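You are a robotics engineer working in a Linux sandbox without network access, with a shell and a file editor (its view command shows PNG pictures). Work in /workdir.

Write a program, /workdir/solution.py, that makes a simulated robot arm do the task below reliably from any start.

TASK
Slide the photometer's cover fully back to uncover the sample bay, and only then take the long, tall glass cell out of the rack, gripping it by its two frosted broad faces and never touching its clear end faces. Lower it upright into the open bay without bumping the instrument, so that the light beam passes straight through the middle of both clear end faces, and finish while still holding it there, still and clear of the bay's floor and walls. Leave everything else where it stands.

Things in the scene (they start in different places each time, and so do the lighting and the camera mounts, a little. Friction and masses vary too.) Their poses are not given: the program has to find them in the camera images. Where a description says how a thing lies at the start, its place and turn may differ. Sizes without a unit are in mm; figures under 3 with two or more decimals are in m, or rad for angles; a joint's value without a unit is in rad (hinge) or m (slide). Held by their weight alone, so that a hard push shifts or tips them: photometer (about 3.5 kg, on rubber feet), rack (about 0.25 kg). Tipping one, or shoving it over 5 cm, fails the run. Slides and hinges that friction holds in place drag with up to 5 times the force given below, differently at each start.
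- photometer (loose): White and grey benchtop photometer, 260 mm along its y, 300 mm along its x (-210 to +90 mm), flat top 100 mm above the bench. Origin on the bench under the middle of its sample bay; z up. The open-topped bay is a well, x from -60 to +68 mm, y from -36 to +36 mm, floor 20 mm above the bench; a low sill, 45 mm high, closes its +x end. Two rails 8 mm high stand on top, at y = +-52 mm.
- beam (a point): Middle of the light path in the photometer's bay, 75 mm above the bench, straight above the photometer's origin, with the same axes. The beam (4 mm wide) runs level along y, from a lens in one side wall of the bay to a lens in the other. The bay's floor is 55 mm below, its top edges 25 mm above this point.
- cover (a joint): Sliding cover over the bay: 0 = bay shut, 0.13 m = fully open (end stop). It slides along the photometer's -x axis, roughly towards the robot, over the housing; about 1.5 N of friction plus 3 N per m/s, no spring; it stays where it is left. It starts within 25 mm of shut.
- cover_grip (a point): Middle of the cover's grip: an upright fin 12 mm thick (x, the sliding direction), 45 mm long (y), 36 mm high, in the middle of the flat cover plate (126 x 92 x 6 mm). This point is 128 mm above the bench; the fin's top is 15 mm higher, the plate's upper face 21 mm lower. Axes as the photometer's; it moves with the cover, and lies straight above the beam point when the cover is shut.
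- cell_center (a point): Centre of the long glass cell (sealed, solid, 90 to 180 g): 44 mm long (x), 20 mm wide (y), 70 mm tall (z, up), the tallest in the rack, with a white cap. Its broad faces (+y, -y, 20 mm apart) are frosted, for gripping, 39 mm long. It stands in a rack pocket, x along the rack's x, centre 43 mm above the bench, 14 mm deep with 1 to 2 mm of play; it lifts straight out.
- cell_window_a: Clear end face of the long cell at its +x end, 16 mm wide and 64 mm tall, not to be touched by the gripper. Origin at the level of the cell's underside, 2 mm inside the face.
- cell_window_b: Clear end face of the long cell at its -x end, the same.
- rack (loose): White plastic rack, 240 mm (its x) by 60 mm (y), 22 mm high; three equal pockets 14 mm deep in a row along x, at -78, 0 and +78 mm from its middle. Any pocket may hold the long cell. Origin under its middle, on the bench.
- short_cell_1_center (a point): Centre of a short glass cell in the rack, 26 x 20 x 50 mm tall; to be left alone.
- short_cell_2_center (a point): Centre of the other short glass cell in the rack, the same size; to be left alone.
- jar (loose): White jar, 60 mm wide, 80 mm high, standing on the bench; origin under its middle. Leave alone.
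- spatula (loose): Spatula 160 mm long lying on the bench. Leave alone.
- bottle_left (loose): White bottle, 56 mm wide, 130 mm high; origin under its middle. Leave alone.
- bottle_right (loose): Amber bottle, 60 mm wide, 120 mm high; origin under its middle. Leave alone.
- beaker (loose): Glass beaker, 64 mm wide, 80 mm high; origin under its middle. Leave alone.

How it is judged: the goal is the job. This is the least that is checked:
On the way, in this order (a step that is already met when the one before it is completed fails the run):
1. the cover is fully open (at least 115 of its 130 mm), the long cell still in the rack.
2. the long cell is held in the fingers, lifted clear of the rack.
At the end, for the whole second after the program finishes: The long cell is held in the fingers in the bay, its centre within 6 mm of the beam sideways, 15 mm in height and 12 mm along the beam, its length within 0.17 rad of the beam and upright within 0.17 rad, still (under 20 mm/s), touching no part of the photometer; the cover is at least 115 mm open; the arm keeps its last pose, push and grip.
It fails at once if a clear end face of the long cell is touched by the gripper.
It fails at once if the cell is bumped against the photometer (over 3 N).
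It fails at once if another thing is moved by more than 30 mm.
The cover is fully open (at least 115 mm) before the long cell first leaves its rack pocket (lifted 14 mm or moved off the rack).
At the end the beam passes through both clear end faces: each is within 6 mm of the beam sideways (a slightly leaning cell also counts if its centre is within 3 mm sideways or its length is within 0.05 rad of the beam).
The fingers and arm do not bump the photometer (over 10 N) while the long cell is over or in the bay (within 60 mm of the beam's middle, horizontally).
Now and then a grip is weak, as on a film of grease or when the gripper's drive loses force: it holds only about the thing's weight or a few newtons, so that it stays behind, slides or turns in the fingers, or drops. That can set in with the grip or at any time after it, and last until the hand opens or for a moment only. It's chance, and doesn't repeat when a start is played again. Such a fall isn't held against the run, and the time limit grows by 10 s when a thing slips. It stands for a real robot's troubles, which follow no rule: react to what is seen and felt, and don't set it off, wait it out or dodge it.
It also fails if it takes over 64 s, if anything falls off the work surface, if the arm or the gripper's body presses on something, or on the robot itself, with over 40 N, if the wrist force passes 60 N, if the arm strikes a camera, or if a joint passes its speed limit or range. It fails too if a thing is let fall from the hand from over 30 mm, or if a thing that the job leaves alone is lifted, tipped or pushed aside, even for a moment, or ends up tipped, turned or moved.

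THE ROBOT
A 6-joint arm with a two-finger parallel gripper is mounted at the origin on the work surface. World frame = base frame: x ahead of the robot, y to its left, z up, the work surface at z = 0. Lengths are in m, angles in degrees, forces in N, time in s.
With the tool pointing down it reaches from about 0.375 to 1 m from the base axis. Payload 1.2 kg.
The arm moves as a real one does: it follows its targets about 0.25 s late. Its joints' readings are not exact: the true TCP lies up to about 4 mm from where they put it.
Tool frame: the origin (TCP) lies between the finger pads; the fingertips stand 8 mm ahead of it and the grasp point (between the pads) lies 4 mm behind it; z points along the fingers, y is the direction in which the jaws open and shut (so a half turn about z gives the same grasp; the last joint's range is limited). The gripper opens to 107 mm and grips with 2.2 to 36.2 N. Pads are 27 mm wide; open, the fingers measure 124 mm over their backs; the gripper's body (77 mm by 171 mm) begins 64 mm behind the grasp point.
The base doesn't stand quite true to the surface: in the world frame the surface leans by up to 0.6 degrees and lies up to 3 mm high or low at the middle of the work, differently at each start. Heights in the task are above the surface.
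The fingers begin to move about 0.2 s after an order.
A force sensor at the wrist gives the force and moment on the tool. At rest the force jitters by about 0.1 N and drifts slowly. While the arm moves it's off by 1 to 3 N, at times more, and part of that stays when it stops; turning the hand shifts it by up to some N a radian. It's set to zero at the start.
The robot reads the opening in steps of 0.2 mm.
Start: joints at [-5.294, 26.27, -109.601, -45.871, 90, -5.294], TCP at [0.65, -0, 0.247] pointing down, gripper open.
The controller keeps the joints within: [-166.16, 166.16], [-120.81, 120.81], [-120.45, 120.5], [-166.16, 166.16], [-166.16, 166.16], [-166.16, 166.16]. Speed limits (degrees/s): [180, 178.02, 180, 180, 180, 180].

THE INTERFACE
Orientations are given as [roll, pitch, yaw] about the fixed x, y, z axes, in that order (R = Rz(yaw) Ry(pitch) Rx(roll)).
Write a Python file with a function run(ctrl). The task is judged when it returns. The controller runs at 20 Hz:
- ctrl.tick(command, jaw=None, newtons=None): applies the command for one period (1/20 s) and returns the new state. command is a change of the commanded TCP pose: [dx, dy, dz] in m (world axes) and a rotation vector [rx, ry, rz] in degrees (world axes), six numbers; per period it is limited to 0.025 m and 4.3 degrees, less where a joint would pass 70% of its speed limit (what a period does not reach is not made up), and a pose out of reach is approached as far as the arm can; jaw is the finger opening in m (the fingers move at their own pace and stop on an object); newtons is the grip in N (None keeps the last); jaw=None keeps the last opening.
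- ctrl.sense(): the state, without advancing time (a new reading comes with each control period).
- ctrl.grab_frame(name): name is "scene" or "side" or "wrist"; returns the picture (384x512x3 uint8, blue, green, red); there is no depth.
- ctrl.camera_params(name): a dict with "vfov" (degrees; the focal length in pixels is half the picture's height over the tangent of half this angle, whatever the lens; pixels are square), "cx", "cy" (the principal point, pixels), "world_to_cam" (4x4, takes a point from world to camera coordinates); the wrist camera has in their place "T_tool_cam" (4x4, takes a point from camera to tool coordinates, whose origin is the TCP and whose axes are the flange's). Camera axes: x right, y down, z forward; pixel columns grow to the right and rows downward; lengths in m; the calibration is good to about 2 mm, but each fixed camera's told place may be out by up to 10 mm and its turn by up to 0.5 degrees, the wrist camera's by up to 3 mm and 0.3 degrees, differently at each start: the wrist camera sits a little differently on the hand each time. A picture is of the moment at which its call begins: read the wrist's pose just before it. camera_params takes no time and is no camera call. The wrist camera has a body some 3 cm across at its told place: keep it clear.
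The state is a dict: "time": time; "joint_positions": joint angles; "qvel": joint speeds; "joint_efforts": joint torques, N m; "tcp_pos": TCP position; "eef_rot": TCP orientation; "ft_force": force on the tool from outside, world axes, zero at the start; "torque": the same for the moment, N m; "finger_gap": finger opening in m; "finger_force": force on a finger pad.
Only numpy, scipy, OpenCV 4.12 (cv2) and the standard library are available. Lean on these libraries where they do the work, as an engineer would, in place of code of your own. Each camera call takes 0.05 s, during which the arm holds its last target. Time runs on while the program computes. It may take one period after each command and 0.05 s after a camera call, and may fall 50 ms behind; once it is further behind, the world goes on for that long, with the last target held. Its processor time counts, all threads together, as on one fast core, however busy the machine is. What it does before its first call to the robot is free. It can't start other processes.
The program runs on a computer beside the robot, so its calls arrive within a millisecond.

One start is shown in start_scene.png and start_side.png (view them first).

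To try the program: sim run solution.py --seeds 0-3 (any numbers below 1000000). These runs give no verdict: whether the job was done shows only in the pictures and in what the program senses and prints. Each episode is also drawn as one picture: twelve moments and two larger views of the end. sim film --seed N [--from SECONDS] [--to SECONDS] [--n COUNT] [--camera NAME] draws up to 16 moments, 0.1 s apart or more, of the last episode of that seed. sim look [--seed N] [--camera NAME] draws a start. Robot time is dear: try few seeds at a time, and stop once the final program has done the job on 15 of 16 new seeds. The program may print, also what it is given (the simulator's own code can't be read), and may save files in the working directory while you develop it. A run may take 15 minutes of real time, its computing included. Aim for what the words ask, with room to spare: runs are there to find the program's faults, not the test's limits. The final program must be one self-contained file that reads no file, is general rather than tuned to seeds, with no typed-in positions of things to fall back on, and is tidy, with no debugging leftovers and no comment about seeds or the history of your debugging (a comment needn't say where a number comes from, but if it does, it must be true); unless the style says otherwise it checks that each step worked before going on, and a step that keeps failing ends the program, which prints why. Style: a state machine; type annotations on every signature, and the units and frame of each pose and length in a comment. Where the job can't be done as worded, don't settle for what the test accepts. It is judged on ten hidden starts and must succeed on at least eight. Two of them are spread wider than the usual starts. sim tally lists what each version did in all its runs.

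View /workdir/start_scene.png

View /workdir/start_side.png

```bash
cd /workdir; ls -la; sim --help; sim run --help; sim look --help; sim film --help; nproc; python3 -V
```

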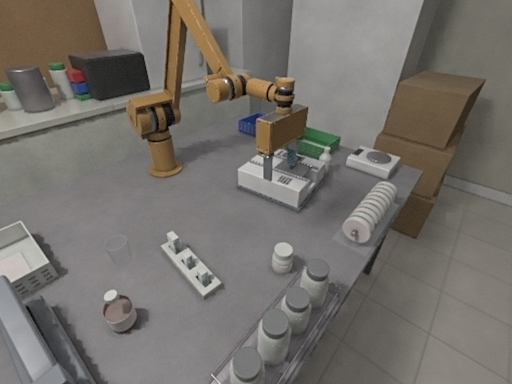

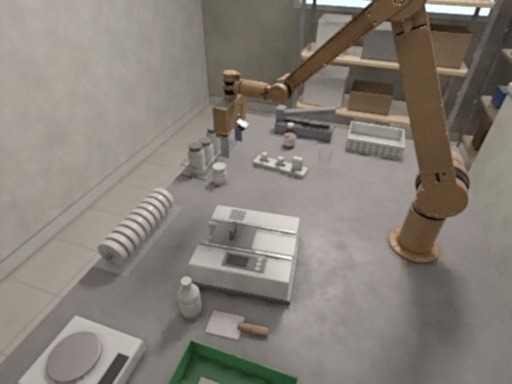

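```text
total 504
drwxr-xr-x  3 agent agent   4096 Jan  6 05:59 .
drwxr-xr-x 23 root  root    4096 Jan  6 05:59 ..
drwxr-xr-x  2 agent agent   4096 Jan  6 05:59 pics
-rw-r--r--  1 agent agent 255599 Jan  1  1970 start_scene.png
-rw-r--r--  1 agent agent 244733 Jan  1  1970 start_side.png
usage: sim [-h] {run,look,film,tally} ...

positional arguments:
  {run,look,film,tally}

options:
  -h, --help            show this help message and exit
usage: sim run [-h] [--seeds SEEDS] [--film] program

positional arguments:
  program

options:
  -h, --help     show this help message and exit
  --seeds SEEDS
  --film
usage: sim look [-h] [--seed SEED] [--camera CAMERA]

options:
  -h, --help       show this help message and exit
  --seed SEED
  --camera CAMERA
usage: sim film [-h] [--seed SEED] [--from START] [--to STOP] [--n N]
                [--camera CAMERA]

options:
  -h, --help       show this help message and exit
  --seed SEED
  --from START
  --to STOP
  --n N
  --camera CAMERA
4
Python 3.13.15
```

```bash
cd /workdir; for s in 0 1 2 3; do sim look --seed $s; done; sim look --seed 0 --camera wrist; ls -la pics; python3 -c "import cv2,scipy,numpy;print(cv2.__version__,scipy.__version__,numpy.__version__)"; python3 -c "import matplotlib; print('mpl')"
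```

```text
picture: /workdir/pics/look_1.png
picture: /workdir/pics/look_2.png
picture: /workdir/pics/look_3.png
picture: /workdir/pics/look_4.png
picture: /workdir/pics/look_5.png
total 1280
drwxr-xr-x 2 agent agent   4096 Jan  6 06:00 .
drwxr-xr-x 3 agent agent   4096 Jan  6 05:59 ..
-rw-r--r-- 1 agent agent 256865 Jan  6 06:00 look_1.png
-rw-r--r-- 1 agent agent 259045 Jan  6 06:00 look_2.png
-rw-r--r-- 1 agent agent 260916 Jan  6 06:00 look_3.png
-rw-r--r-- 1 agent agent 260874 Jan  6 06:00 look_4.png
-rw-r--r-- 1 agent agent 254442 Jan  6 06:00 look_5.png
4.12.0 1.16.1 2.3.5
Traceback (most recent call last):
  File "<string>", line 1, in <module>
    import matplotlib; print('mpl')
    ^^^^^^^^^^^^^^^^^
ModuleNotFoundError: No module named 'matplotlib'
```

```bash
cd /workdir; python3 -c "
import cv2,numpy as np
im=[cv2.imread(f'pics/look_{i}.png') for i in range(1,6)]
print([i.shape for i in im])
cv2.imwrite('m.png',np.vstack([np.hstack(im[:3]),np.hstack(im[3:]+[im[0]*0])]))"
```

View /workdir/m.png

```text
[(384, 512, 3), (384, 512, 3), (384, 512, 3), (384, 512, 3), (384, 512, 3)]
```

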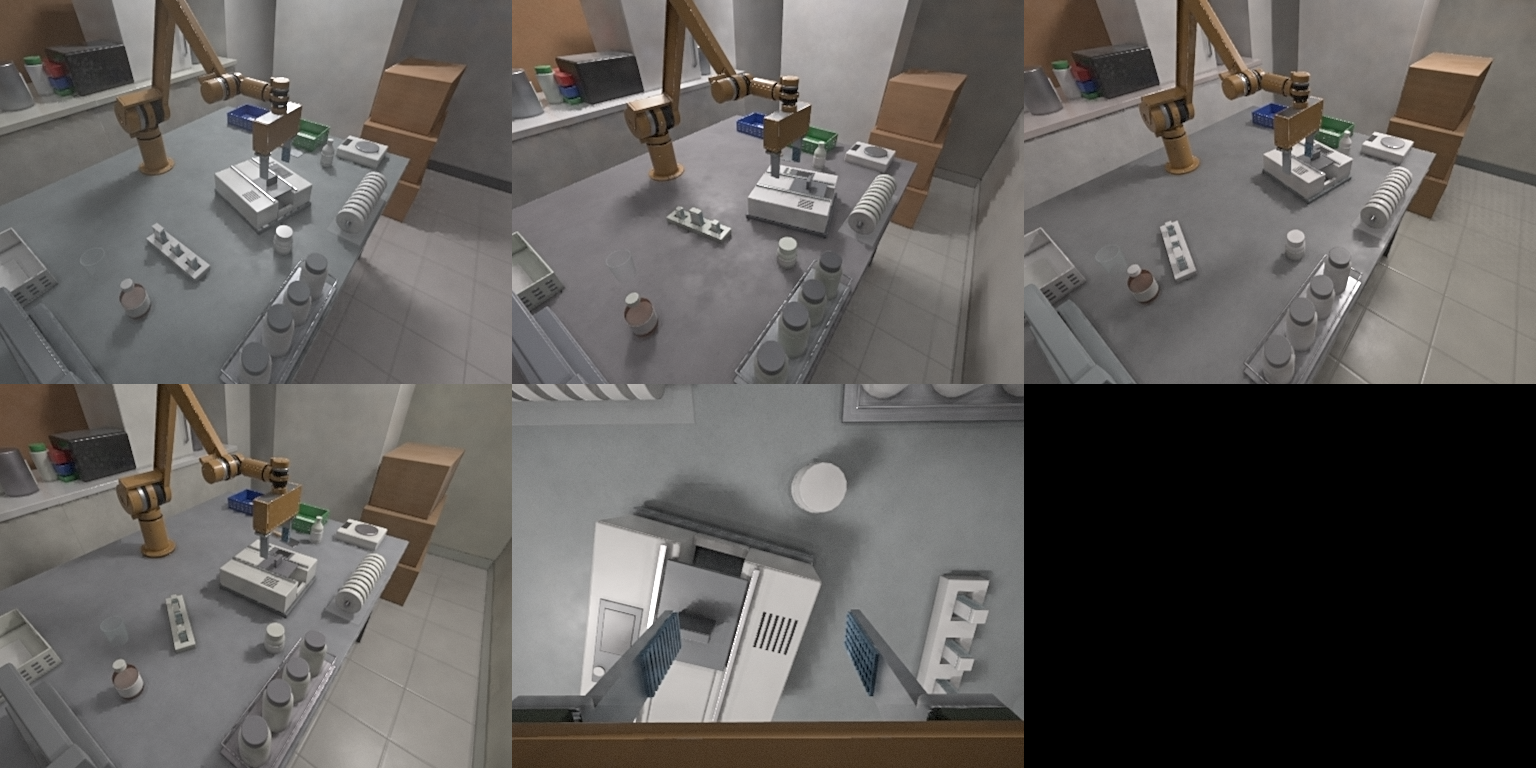

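```bash
cd /workdir; mkdir -p data; cat > probe.py <<'E'
import numpy as np, cv2, pickle, time, os
from scipy.spatial.transform import Rotation as Rot
def run(ctrl):
    np.set_printoptions(precision=4,suppress=True)
    s=ctrl.sense(); print(s)
    P={n:ctrl.camera_params(n) for n in ['scene','side','wrist']}
    print(P)
    shots=[]
    def shot(n):
        s=ctrl.sense(); shots.append((n,s,ctrl.grab_frame(n)))
    for n in P: shot(n)
    p=np.array(s['tcp_pos']);R=Rot.from_euler('xyz',s['eef_rot'],degrees=True);R0=R
    def go(t,Rt):
        nonlocal p,R
        d=np.array(t)-p; rv=(Rt*R.inv()).as_rotvec(degrees=True)
        n=int(max(np.linalg.norm(d)/0.012,np.linalg.norm(rv)/2.5,1))+1
        for i in range(n): ctrl.tick(list(d/n)+list(rv/n))
        p=np.array(t);R=Rt
        for i in range(14): s=ctrl.tick([0]*6)
        print(s['time'],t,s['tcp_pos'],s['eef_rot'],s['joint_positions'],s['ft_force'])
    for t in [(0.55,0.15,0.38),(0.55,0.15,0.25),(0.5,-0.25,0.35),(0.5,-0.25,0.2)]:
        go(t,R0); shot('wrist')
    shot('scene');shot('side')
    k=len(os.listdir('/workdir/data'))
    pickle.dump((P,shots),open(f'/workdir/data/p{k}.pkl','wb'))
E
sim run probe.py --seeds 0; ls data
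```

```text
seed 0: ran (8.45 s)
  peaks (forces smoothed over 0.04 s; joint_speed as a share of its limit): {'wrist_N': 0.96, 'joint_speed': 0.21}
  printed:
    {'time': 0.0, 'joint_positions': array([  -5.2941,   26.2712, -109.6231,  -45.8389,   90.0004,   -5.2943]), 'qvel': array([ 0.0827, -0.0409, -0.1763, -0.0907, -0.1177, -0.0042]), 'joint_efforts': array([ -0.0981, -23.1208,   8.2775,  -1.9775,  -0.0087,   0.0093]), 'tcp_pos': array([0.6497, 0.    , 0.2462]), 'eef_rot': array([-179.9945,    0.0551,    0.0002]), 'ft_force': array([0., 0., 0.]), 'torque': array([-0.0001, -0.0007,  0.0004]), 'finger_force': 0.0, 'finger_gap': 0.10673099999999999}
    {'scene': {'vfov': 72.57026677359218, 'cx': 251.84706546054957, 'cy': 194.05880672740696, 'world_to_cam': array([[ 0.803 ,  0.596 ,  0.0045, -0.4522],
           [ 0.371 , -0.4939, -0.7864, -0.12  ],
           [-0.4665,  0.6331, -0.6176,  1.2531],
           [ 0.    ,  0.    ,  0.    ,  1.    ]])}, 'side': {'vfov': 61.47481764719004, 'cx': 257.7774708813436, 'cy': 188.72183381452572, 'world_to_cam': array([[-0.9486, -0.3161,  0.0167,  0.5362],
           [-0.1987,  0.5538, -0.8086,  0.1891],
           [ 0.2463, -0.7703, -0.5881,  1.0623],
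           [ 0.    ,  0.    ,  0.    ,  1.    ]])}, 'wrist': {'vfov': 71.03806338771341, 'cx': 259.0364379088975, 'cy': 190.85932122229732, 'T_tool_cam': array([[-0.0001, -0.954 , -0.2999,  0.0838],
           [ 1.    ,  0.0001, -0.0009,  0.007 ],
           [ 0.0009, -0.2999,  0.954 , -0.1488],
           [ 0.    ,  0.    ,  0.    ,  1.    ]])}}
    1.8 (0.55, 0.15, 0.38) [0.5506 0.1494 0.3795] [179.9916   0.0533  -0.0337] [   9.1504    9.241  -110.1019  -29.289    90.0002    9.1841] [-0.0021  0.1552 -0.1735]
    3.1 (0.55, 0.15, 0.25) [0.5537 0.1509 0.2529] [179.979    0.0764   0.0006] [   9.2507   19.4284 -120.3557  -49.7052   89.9915    9.2501] [0.2052 0.3181 0.0139]
    5.6 (0.5, -0.25, 0.35) [ 0.5159 -0.2461  0.3583] [179.8829   0.7084   0.0403] [ -31.3522   10.7623 -111.6702  -31.8888   89.5311  -31.3909] [-0.1067 -0.0086 -0.0479]
    7.0 (0.5, -0.25, 0.2) [ 0.5278 -0.2526  0.215 ] [-179.8992    1.1521    0.0015] [ -31.2779   24.196  -120.3761  -53.535    89.488   -31.2737] [-0.1038  0.2816  0.0878]
seed 0 drawn, picture: /workdir/pics/film_1_0.png
1 run
p0.pkl
```

```bash
cd /workdir; python3 -c "
import cv2,numpy as np,pickle
P,sh=pickle.load(open('data/p0.pkl','rb'))
im=[cv2.resize(s[2],None,fx=1.75,fy=1.75,interpolation=cv2.INTER_CUBIC) for s in sh[3:7]]
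cv2.imwrite('m.png',np.vstack([np.hstack(im[:2]),np.hstack(im[2:])]))
im=[cv2.resize(s[2],None,fx=2,fy=2,interpolation=cv2.INTER_CUBIC) for s in sh[7:9]]
cv2.imwrite('m2.png',np.hstack(im))"
```

View /workdir/m.png

View /workdir/m2.png

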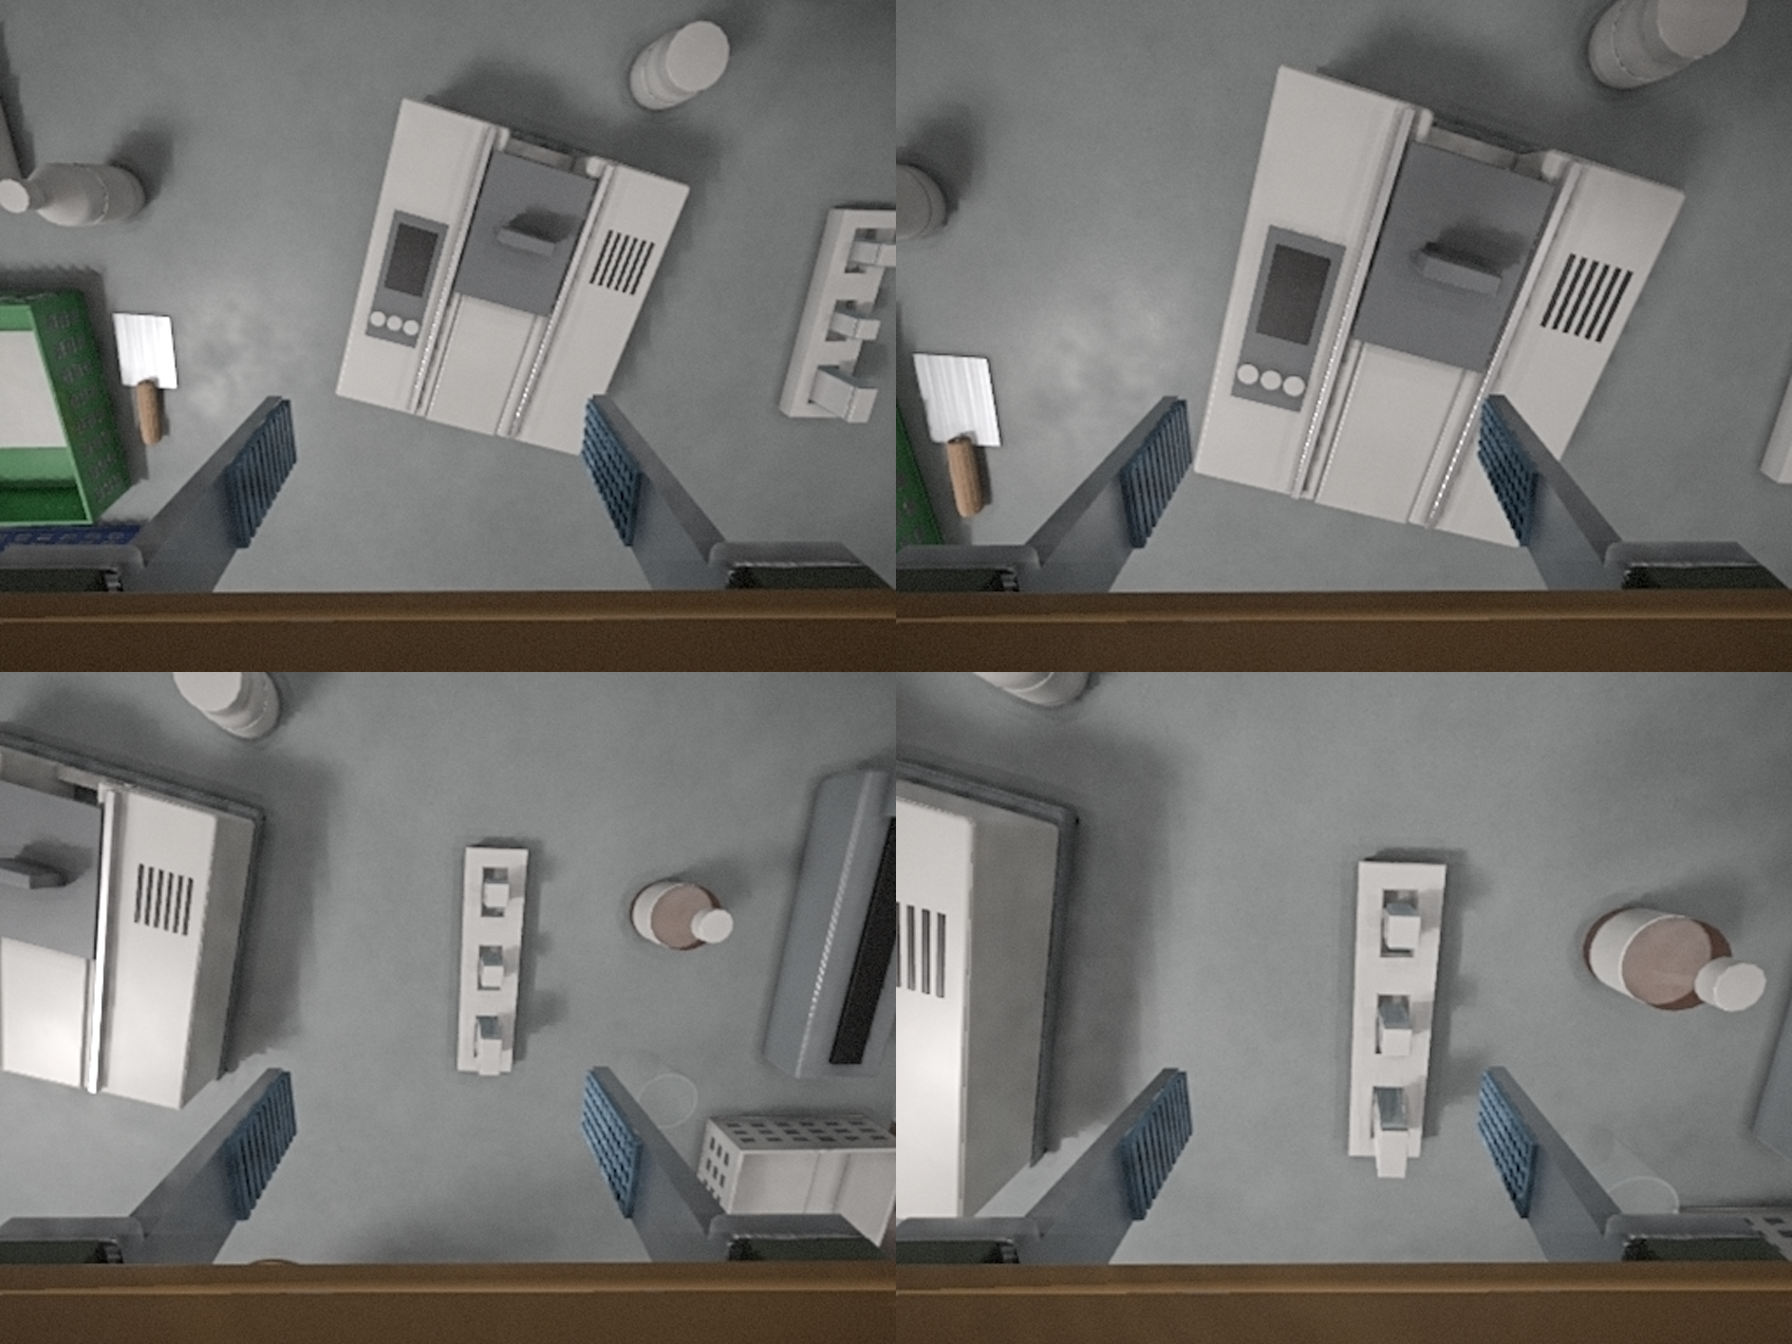

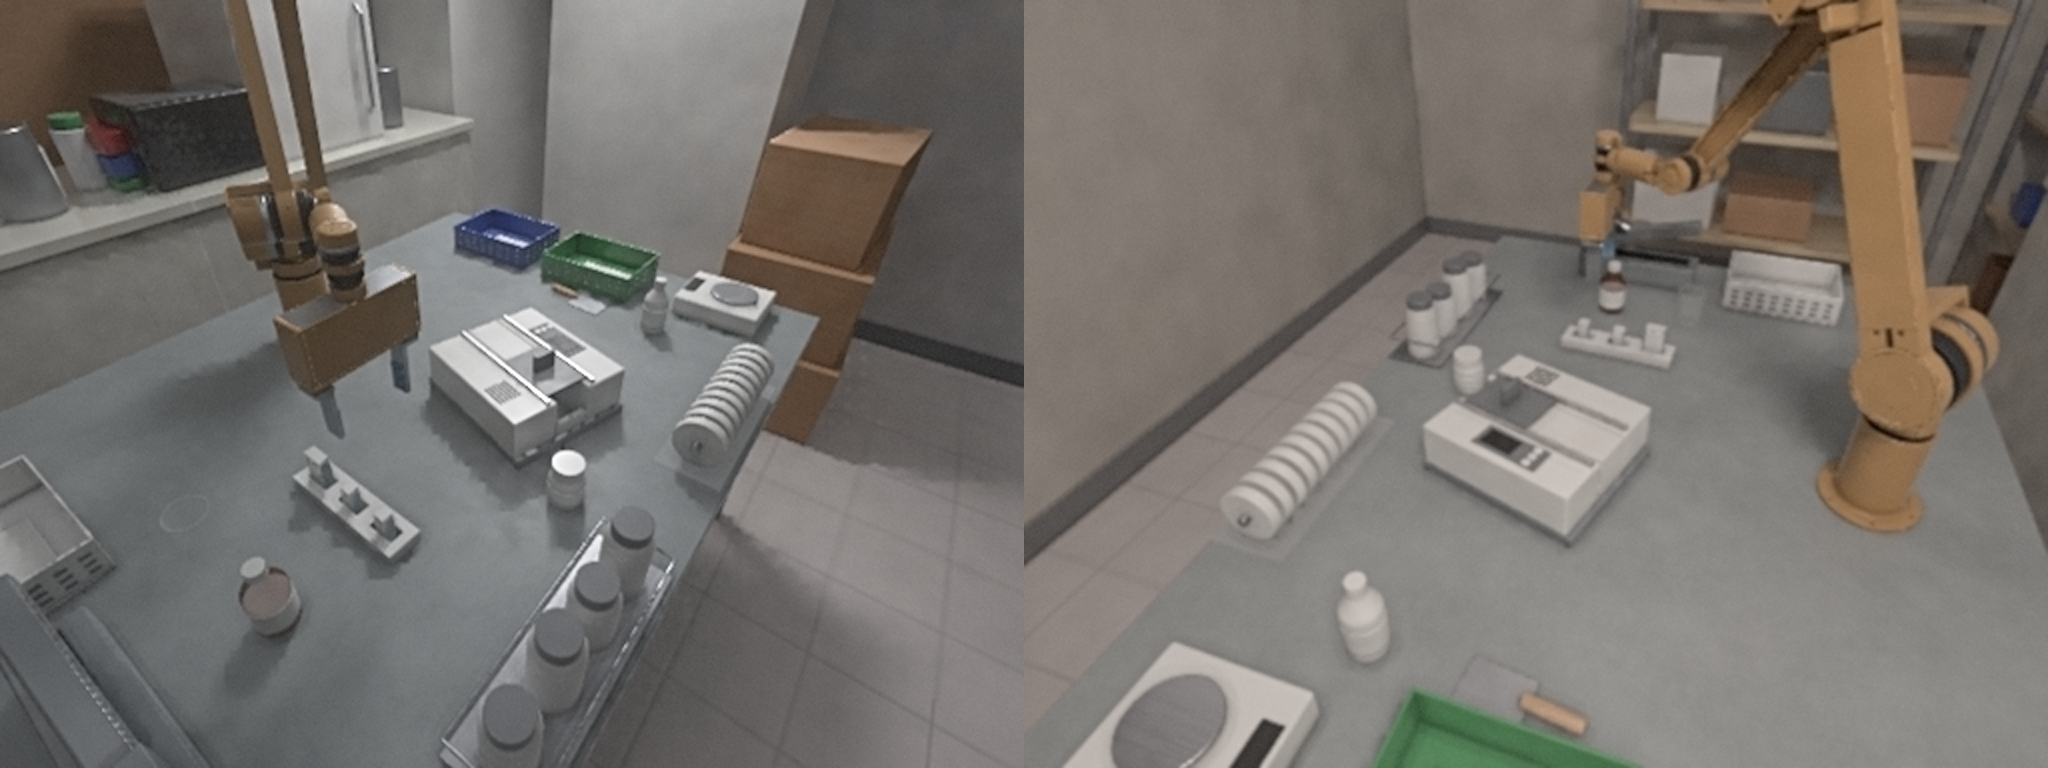

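```bash
cd /workdir; cat > kin.py <<'E'
import numpy as np,pickle,cv2
from scipy.spatial.transform import Rotation as Rot
from scipy.optimize import least_squares
P,sh=pickle.load(open('data/p0.pkl','rb'))
for n,s,im in sh[2:7]: print(s['joint_positions'],s['tcp_pos'],s['eef_rot'])
def rect(im,s,z,x0,x1,y0,y1,res=0.0005):
    c=P['wrist'];f=192/np.tan(np.radians(c['vfov'])/2)
    T=np.eye(4);T[:3,:3]=Rot.from_euler('xyz',s['eef_rot'],degrees=True).as_matrix();T[:3,3]=s['tcp_pos']
    W=np.linalg.inv(T@c['T_tool_cam'])
    X,Y=np.meshgrid(np.arange(x1,x0,-res),np.arange(y1,y0,-res),indexing='ij')
    p=np.stack([X,Y,X*0+z,X*0+1],-1)@W.T
    return cv2.remap(im,(p[...,0]/p[...,2]*f+c['cx']).astype('f4'),(p[...,1]/p[...,2]*f+c['cy']).astype('f4'),cv2.INTER_CUBIC)
a=[rect(sh[i][2],sh[i][1],0.1,0.35,0.8,-0.15,0.3) for i in (3,4)]
cv2.imwrite('m.png',np.hstack(a))
E
python3 kin.py; for s in $(seq 4 19); do sim look --seed $s >/dev/null; done;  python3 -c "
import cv2,numpy as np
im=[cv2.imread(f'pics/look_{i}.png')[60:360,60:460] for i in range(6,22)]
cv2.imwrite('m2.png',np.vstack([np.hstack(im[i:i+4]) for i in range(0,16,4)]))"
```

View /workdir/m.png

View /workdir/m2.png

```text
[  -5.29394624   26.27076331 -109.62317438  -45.8389265    90.00046369
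   -5.29406707] [6.49696484e-01 1.72781227e-05 2.46248482e-01] [-1.79994463e+02  5.47337445e-02  1.23259108e-04]
[   9.15041519    9.24104044 -110.10190087  -29.28895057   90.00023863
    9.18413326] [0.55059179 0.14942124 0.37952   ] [ 1.79991618e+02  5.33366866e-02 -3.37220827e-02]
[   9.25071397   19.42836172 -120.35567246  -49.70520616   89.9915381
    9.25010677] [0.55368481 0.15089908 0.25293489] [1.79978977e+02 7.64427425e-02 5.98992997e-04]
[ -31.35217626   10.76229691 -111.67018478  -31.88879763   89.53105446
  -31.39093967] [ 0.51588616 -0.24610616  0.35828851] [1.79882893e+02 7.08365958e-01 4.02644427e-02]
[ -31.27788559   24.19601634 -120.37606179  -53.53503625   89.48797326
  -31.27373147] [ 0.52776061 -0.25264153  0.21495853] [-1.79899202e+02  1.15214574e+00  1.49332722e-03]
```

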